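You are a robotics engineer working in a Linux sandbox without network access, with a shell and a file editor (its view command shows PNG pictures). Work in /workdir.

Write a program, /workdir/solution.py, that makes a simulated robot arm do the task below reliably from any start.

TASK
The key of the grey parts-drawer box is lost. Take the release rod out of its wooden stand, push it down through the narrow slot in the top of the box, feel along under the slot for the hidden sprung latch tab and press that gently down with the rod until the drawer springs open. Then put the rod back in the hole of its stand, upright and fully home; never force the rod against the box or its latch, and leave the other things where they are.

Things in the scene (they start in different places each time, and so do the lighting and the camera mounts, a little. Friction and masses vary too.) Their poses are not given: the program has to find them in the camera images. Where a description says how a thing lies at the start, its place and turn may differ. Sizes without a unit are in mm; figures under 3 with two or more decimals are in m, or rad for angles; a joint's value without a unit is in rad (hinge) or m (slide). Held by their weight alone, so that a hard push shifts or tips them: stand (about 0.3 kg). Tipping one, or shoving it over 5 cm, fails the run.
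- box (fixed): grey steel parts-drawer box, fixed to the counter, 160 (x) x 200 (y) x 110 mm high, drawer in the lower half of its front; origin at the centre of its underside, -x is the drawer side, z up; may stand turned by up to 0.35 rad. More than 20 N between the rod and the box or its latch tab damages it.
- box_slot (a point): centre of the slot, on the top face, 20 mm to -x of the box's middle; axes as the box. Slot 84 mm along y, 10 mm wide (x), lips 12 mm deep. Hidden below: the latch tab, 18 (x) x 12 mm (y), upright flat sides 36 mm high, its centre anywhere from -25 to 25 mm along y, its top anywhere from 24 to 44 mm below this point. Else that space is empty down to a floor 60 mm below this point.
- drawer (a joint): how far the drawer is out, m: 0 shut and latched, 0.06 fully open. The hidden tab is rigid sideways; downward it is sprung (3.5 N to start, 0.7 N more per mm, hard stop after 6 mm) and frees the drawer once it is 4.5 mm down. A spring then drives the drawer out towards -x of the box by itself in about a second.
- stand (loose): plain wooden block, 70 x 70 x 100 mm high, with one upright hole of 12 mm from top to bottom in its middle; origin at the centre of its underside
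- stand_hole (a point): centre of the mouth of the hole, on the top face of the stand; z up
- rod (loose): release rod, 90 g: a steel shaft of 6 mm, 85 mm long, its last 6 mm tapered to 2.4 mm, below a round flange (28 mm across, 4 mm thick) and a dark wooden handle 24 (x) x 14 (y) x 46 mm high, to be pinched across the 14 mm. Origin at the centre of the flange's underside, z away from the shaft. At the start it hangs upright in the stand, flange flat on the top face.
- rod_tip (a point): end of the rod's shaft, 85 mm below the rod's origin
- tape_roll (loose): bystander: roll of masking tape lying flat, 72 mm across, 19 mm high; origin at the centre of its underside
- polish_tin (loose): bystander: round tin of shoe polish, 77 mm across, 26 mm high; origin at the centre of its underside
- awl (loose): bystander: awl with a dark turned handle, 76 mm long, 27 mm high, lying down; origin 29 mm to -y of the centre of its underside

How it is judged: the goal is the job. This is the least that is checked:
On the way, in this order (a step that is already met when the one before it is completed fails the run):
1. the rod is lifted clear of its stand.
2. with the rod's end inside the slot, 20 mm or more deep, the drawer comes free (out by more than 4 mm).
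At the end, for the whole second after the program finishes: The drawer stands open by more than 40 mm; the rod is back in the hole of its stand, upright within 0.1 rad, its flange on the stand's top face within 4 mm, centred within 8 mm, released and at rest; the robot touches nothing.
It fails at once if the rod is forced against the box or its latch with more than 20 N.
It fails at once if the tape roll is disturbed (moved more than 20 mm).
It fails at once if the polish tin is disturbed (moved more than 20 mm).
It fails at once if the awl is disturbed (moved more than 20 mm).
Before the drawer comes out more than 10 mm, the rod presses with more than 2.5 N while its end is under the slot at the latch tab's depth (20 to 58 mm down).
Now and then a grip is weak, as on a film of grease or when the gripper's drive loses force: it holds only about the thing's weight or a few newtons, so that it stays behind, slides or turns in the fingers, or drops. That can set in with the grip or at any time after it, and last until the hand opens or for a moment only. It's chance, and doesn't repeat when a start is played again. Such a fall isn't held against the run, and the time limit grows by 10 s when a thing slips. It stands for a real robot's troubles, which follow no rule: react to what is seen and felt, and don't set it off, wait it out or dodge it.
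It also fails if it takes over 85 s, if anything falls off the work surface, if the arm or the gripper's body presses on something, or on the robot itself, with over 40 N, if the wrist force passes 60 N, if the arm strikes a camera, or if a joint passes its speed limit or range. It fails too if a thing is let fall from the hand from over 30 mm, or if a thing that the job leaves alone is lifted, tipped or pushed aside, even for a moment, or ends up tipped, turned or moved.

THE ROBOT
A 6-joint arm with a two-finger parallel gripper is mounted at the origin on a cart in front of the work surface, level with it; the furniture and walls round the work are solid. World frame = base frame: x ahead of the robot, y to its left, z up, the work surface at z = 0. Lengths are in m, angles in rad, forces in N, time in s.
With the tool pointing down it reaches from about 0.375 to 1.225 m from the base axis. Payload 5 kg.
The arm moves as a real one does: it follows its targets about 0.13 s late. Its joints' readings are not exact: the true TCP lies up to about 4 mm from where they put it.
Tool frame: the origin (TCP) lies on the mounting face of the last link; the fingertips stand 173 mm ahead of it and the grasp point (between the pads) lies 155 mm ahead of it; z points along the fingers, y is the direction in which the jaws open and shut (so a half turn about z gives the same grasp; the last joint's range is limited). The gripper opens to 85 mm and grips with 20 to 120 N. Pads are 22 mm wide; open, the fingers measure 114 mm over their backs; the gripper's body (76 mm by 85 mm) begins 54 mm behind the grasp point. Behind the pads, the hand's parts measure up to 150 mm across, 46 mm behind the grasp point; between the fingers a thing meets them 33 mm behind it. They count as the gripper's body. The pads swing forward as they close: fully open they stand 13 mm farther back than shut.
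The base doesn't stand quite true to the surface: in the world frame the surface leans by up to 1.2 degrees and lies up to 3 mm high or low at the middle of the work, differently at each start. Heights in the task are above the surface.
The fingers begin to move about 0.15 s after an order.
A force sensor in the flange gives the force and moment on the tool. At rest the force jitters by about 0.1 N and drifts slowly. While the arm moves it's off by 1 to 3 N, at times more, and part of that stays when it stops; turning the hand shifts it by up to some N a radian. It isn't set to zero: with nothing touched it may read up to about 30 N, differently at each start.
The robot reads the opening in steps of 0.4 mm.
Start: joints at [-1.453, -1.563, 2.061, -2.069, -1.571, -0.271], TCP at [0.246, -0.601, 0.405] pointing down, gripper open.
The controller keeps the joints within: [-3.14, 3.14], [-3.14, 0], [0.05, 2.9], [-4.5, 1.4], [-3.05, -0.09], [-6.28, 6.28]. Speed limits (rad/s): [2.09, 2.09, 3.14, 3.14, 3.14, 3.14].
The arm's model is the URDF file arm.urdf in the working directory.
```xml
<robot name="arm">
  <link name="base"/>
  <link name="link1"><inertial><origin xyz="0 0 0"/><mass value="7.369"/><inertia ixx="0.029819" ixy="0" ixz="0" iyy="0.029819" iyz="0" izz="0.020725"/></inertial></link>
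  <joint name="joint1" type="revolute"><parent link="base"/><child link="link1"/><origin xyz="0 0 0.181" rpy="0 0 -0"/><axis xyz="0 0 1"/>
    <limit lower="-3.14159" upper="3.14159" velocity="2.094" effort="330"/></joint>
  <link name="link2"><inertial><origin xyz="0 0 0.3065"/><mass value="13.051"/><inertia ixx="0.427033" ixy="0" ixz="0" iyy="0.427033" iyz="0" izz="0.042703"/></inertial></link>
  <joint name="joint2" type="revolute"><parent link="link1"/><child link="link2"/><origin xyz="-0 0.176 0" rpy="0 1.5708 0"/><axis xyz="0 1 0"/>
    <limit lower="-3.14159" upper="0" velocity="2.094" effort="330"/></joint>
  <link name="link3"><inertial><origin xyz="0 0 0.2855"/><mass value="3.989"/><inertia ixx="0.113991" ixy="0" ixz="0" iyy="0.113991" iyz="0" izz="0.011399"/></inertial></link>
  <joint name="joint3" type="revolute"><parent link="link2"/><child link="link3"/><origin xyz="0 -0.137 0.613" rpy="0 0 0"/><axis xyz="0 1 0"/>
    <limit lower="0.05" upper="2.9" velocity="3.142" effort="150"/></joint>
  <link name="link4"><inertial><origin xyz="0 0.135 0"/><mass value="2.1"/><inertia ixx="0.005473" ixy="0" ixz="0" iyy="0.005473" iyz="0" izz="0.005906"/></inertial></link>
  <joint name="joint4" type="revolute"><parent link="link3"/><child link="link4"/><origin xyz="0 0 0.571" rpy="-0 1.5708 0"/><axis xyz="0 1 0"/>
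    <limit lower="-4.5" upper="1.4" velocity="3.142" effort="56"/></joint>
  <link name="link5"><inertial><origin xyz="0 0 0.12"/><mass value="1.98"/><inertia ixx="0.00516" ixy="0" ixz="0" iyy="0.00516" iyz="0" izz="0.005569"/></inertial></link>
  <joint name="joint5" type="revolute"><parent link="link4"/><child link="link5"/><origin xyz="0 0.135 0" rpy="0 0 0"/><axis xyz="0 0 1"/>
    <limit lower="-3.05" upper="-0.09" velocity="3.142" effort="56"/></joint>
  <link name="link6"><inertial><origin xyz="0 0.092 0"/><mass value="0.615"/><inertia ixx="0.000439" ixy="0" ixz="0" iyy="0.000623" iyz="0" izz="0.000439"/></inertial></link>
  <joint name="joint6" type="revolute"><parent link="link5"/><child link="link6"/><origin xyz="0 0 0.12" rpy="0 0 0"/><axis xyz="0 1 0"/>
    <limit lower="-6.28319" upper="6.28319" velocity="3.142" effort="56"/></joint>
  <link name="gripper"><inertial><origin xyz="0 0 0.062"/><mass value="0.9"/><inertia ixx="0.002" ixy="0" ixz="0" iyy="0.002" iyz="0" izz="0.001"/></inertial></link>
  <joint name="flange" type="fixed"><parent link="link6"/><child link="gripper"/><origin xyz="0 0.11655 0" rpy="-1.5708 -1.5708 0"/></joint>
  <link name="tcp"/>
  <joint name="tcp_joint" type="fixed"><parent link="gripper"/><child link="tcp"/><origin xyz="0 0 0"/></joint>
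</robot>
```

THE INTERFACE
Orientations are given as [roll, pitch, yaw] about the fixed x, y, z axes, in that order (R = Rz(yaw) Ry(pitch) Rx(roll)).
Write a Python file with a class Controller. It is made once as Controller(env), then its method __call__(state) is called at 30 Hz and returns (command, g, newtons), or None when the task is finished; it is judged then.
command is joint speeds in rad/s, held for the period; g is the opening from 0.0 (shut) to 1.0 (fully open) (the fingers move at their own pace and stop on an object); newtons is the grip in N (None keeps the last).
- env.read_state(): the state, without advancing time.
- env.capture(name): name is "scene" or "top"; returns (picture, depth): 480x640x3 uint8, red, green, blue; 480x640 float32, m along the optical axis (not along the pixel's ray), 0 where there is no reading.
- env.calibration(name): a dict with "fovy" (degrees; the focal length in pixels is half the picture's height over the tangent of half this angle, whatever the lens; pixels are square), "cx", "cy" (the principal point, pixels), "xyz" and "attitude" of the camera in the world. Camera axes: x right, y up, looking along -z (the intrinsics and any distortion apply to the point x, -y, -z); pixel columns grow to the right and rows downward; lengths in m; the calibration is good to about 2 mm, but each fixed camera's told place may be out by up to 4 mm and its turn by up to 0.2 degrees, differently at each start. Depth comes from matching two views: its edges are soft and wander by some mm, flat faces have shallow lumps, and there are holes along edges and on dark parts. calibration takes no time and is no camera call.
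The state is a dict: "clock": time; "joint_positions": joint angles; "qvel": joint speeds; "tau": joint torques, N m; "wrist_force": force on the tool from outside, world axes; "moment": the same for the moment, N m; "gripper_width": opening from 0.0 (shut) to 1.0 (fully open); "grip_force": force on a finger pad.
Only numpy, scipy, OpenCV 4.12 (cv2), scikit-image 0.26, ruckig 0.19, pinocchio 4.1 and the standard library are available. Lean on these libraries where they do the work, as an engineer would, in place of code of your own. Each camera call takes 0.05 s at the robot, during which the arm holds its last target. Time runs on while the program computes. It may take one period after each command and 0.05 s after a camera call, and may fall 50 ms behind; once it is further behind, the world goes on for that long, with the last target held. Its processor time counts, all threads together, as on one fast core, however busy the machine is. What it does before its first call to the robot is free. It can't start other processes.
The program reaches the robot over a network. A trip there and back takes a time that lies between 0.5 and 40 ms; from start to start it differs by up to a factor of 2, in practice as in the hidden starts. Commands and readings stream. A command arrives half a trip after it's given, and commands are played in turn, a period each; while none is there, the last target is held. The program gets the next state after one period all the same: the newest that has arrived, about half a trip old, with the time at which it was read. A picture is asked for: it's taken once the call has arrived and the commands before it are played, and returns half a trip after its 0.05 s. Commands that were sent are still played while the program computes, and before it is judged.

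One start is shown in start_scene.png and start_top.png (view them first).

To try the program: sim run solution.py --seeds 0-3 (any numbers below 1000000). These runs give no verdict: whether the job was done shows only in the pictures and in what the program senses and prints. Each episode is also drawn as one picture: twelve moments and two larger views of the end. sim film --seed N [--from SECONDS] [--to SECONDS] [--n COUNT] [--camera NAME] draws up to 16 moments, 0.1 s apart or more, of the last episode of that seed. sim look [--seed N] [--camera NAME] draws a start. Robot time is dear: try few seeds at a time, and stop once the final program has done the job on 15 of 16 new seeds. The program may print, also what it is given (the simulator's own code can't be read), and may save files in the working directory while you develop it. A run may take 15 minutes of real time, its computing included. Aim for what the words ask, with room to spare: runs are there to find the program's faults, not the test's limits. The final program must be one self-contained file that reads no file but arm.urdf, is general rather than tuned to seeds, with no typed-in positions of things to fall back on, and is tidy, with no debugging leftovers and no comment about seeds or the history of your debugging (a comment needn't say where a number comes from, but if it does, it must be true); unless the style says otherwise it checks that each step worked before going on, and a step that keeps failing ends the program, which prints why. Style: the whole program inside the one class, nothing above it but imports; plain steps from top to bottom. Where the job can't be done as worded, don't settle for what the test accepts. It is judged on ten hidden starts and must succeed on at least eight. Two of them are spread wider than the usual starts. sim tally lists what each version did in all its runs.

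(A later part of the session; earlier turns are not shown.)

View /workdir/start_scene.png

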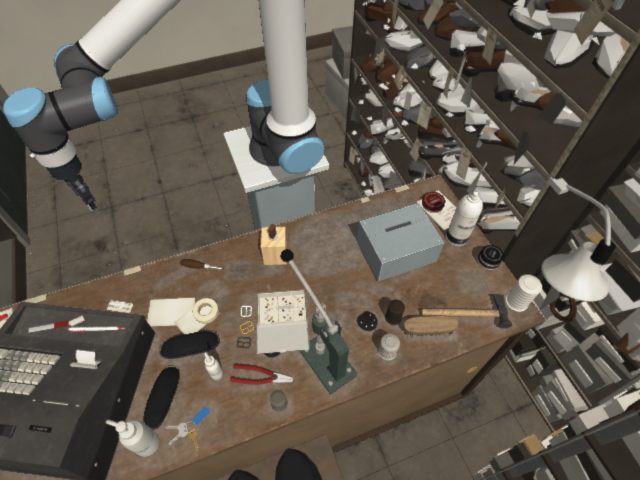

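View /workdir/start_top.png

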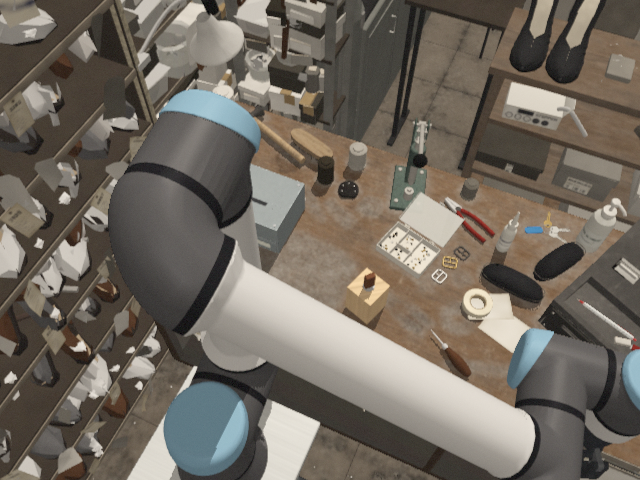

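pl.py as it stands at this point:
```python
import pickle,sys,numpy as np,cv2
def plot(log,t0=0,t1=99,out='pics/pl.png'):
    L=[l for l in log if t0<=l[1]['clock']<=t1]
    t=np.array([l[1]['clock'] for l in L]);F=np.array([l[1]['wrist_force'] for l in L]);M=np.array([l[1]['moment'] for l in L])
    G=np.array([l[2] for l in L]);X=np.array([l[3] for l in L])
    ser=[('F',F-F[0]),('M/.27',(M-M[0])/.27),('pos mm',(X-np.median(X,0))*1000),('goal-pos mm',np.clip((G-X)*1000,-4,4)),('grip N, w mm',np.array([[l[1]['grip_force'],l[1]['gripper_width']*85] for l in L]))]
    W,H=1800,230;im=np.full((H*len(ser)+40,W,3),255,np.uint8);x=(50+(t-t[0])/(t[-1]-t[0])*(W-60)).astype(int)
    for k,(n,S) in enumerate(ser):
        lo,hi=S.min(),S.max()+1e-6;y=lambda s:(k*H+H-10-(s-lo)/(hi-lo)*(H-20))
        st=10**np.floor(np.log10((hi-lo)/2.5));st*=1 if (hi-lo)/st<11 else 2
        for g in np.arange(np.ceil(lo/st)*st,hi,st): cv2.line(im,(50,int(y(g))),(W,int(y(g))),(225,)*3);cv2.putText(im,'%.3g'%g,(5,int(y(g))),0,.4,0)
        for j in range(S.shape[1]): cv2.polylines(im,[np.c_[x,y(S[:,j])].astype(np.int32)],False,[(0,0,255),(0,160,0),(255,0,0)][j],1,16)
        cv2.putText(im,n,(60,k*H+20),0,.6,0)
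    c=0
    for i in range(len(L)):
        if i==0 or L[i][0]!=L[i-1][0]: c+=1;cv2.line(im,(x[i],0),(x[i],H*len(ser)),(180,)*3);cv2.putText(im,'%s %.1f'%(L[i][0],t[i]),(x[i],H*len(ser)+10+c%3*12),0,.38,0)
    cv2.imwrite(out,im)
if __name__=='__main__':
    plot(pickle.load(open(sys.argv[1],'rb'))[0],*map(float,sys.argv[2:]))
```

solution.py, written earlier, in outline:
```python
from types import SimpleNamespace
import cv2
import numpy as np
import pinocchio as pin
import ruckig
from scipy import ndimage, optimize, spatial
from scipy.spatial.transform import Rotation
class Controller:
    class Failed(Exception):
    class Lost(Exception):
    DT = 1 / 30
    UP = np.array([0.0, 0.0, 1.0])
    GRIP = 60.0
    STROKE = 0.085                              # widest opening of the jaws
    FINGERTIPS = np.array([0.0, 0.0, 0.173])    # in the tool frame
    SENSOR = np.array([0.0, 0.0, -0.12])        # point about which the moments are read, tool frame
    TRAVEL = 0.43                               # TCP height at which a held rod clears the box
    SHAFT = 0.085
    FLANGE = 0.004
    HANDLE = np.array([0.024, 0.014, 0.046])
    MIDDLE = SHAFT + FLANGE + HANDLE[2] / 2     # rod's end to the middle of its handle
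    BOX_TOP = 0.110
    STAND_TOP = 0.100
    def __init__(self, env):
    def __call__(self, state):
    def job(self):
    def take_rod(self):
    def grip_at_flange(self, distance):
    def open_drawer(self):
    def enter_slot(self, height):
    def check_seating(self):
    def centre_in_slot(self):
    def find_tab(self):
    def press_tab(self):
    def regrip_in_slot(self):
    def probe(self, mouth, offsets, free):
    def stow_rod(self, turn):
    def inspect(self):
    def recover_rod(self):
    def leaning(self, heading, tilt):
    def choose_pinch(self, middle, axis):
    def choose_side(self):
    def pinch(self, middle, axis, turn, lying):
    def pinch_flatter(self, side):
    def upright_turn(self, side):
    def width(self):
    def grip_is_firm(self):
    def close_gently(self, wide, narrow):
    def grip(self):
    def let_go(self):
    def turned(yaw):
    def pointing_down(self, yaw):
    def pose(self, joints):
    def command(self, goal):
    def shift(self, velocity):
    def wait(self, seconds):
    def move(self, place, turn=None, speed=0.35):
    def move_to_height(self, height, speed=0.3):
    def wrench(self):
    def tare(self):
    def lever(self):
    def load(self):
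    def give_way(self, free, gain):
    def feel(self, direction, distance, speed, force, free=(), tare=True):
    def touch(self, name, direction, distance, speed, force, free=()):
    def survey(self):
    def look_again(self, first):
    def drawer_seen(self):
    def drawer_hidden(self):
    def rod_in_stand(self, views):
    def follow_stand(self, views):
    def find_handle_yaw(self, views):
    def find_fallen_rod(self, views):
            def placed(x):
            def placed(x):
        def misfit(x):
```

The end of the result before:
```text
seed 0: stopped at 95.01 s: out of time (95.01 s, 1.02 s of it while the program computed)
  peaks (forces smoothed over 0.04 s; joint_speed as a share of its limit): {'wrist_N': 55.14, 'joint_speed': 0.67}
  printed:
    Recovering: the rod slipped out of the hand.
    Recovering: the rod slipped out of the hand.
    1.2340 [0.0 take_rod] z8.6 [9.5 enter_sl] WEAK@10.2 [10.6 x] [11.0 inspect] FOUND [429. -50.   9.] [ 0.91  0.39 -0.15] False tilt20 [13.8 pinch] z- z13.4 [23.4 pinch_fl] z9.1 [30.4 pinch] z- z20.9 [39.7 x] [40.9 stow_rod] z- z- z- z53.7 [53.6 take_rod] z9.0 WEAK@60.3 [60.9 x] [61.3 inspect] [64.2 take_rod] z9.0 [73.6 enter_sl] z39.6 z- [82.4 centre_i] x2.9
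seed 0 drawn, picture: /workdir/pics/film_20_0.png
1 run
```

```bash
cd /workdir; sim film --seed 0 --from 10 --to 64 --n 16; python pl.py d/r1.2340.pkl 9 65; ls -t pics | head -3
```

View /workdir/pics/pl.png

```text
picture: /workdir/pics/part_0_0.png
pl.png
part_0_0.png
film_20_0.png
```

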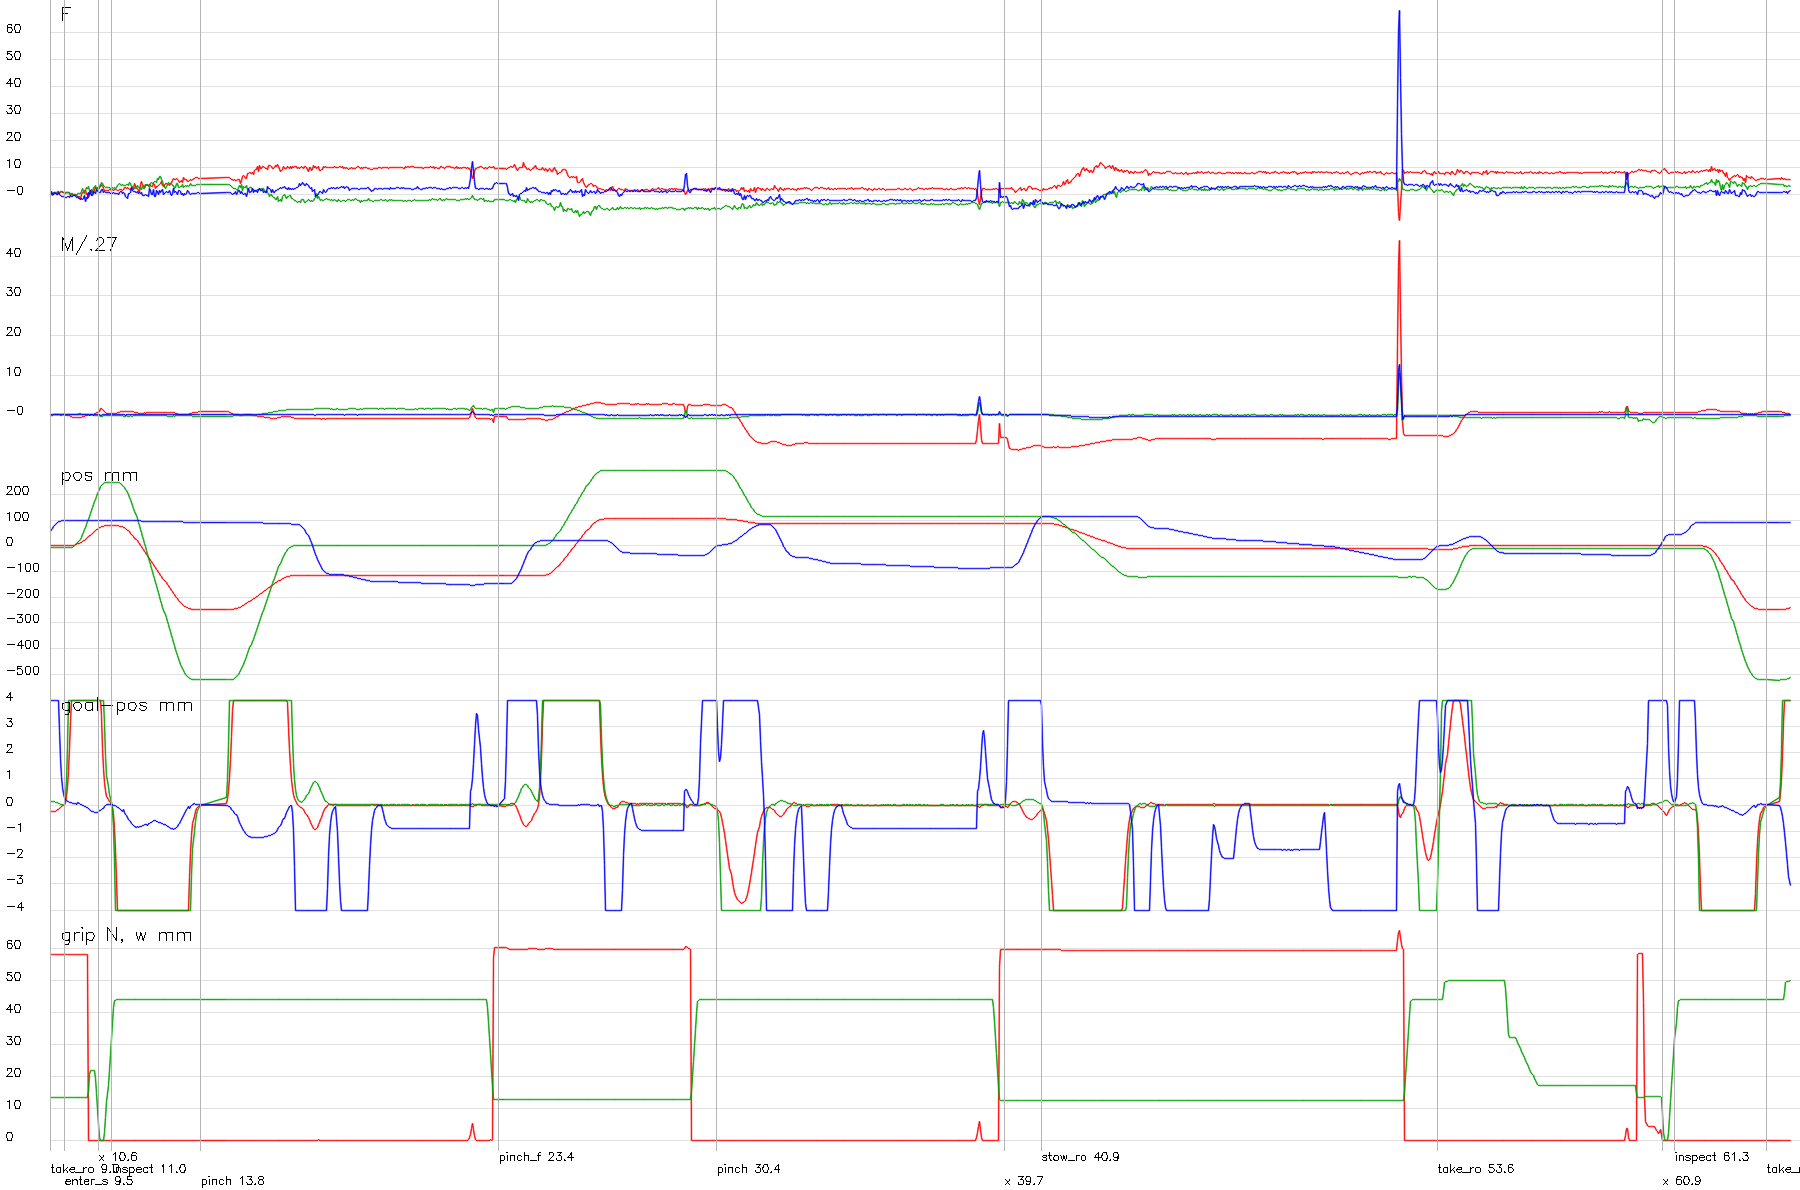

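```bash
cd /workdir; sim film --seed 0 --from 22 --to 52.3 --n 6; python - <<'E'
import pickle,numpy as np
np.set_printoptions(precision=2,suppress=True,linewidth=200)
log,pics,V,info=pickle.load(open('d/r1.2340.pkl','rb'))
L=[l for l in log if 59.9<l[1]['clock']<61];z=L[0]
for l in L[::2]: print('%.2f'%l[1]['clock'],l[1]['wrist_force']-z[1]['wrist_force'],(l[3]-z[3])*1e3,'%.1f %.1f'%(l[1]['grip_force'],l[1]['gripper_width']*85))
E
cat > ff.py <<'E'
import pickle,sys,glob,os,cv2,numpy as np
from solution import Controller as C
rows=[]
for f in sorted(glob.glob('d/f*'),key=os.path.getmtime)[-int(sys.argv[1]):]:
    views,first,st=pickle.load(open(f,'rb'));c=C(None);vars(c).update(st);c.views=first
    try: m,a,sl=c.find_fallen_rod(views)
    except C.Failed as e: print(f,e);m=c.slot;a=c.UP;sl=0
    print(f,m.round(3),a.round(2),sl);r=[]
    for v in views:
        u,w=C.project(v,m-a*.04).astype(int);K=5
        for im in (v.picture[:,:,::-1],np.dstack([v.steel,0*v.wood,v.wood])*255):
            im=cv2.resize(np.pad(im,((99,99),(99,99),(0,0)))[w+59:w+139,u+59:u+139].astype(np.uint8),None,fx=K,fy=K,interpolation=2)
            for t in (.023,0,-.025,-.112): cv2.circle(im,tuple(((C.project(v,m+a*t)-[u-40,w-40]+.5)*K).astype(int).tolist()),2,(0,255,0),-1)
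            r.append(im)
    rows.append(np.hstack(r))
cv2.imwrite('pics/z.png',np.vstack(rows))
E
python ff.py 1; ls -t pics | head -3
```

View /workdir/pics/z.png

```text
picture: /workdir/pics/part_1_0.png
59.91 [0. 0. 0.] [0. 0. 0.] 0.0 17.0
59.98 [ 0.14  0.15 -0.15] [-0.    0.01  0.12] 0.0 17.0
60.04 [-0.09 -0.12 -0.21] [-0.    0.    0.16] 0.0 14.5
60.11 [ 0.72 -0.53  0.66] [ 0.06 -0.03  0.29] 58.4 13.4
60.17 [ 0.3  -0.13  0.43] [ 0.06 -0.02  0.3 ] 58.4 13.4
60.24 [ 0.51 -0.26  0.33] [ 0.06 -0.04  0.3 ] 58.4 13.4
60.31 [ 0.22 -0.26 -0.61] [ 0.02 -0.01  0.23] 13.7 13.8
60.38 [-0.07 -0.07 -0.88] [ 0.01 -0.    0.22] 4.6 13.8
60.44 [ 0.18 -0.03 -1.14] [-0.04  0.02  0.47] 4.2 13.8
60.51 [ 0.4  -0.01 -1.32] [-0.06  0.02  1.92] 4.1 13.8
60.58 [ 0.48 -0.55 -2.21] [-0.08 -0.    5.65] 4.1 13.8
60.64 [ 0.35 -0.23 -1.81] [-0.05 -0.   12.38] 3.6 13.8
60.71 [-0.31  0.11 -1.79] [ 0.   -0.03 22.02] 2.6 13.8
60.77 [-0.71 -0.38 -0.85] [ 0.09 -0.07 33.72] 2.2 13.8
60.84 [-0.15 -0.03 -0.4 ] [ 0.17 -0.1  46.45] 1.8 13.4
60.91 [0.61 0.32 0.01] [ 0.23 -0.14 59.6 ] 0.0 2.5
60.98 [ 0.5  -0.37  1.97] [ 0.34 -0.17 71.54] 0.0 0.0
d/f1.2340_13.pkl [ 0.429 -0.05   0.009] [ 0.91  0.39 -0.15] False
z.png
part_1_0.png
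pl.png
```

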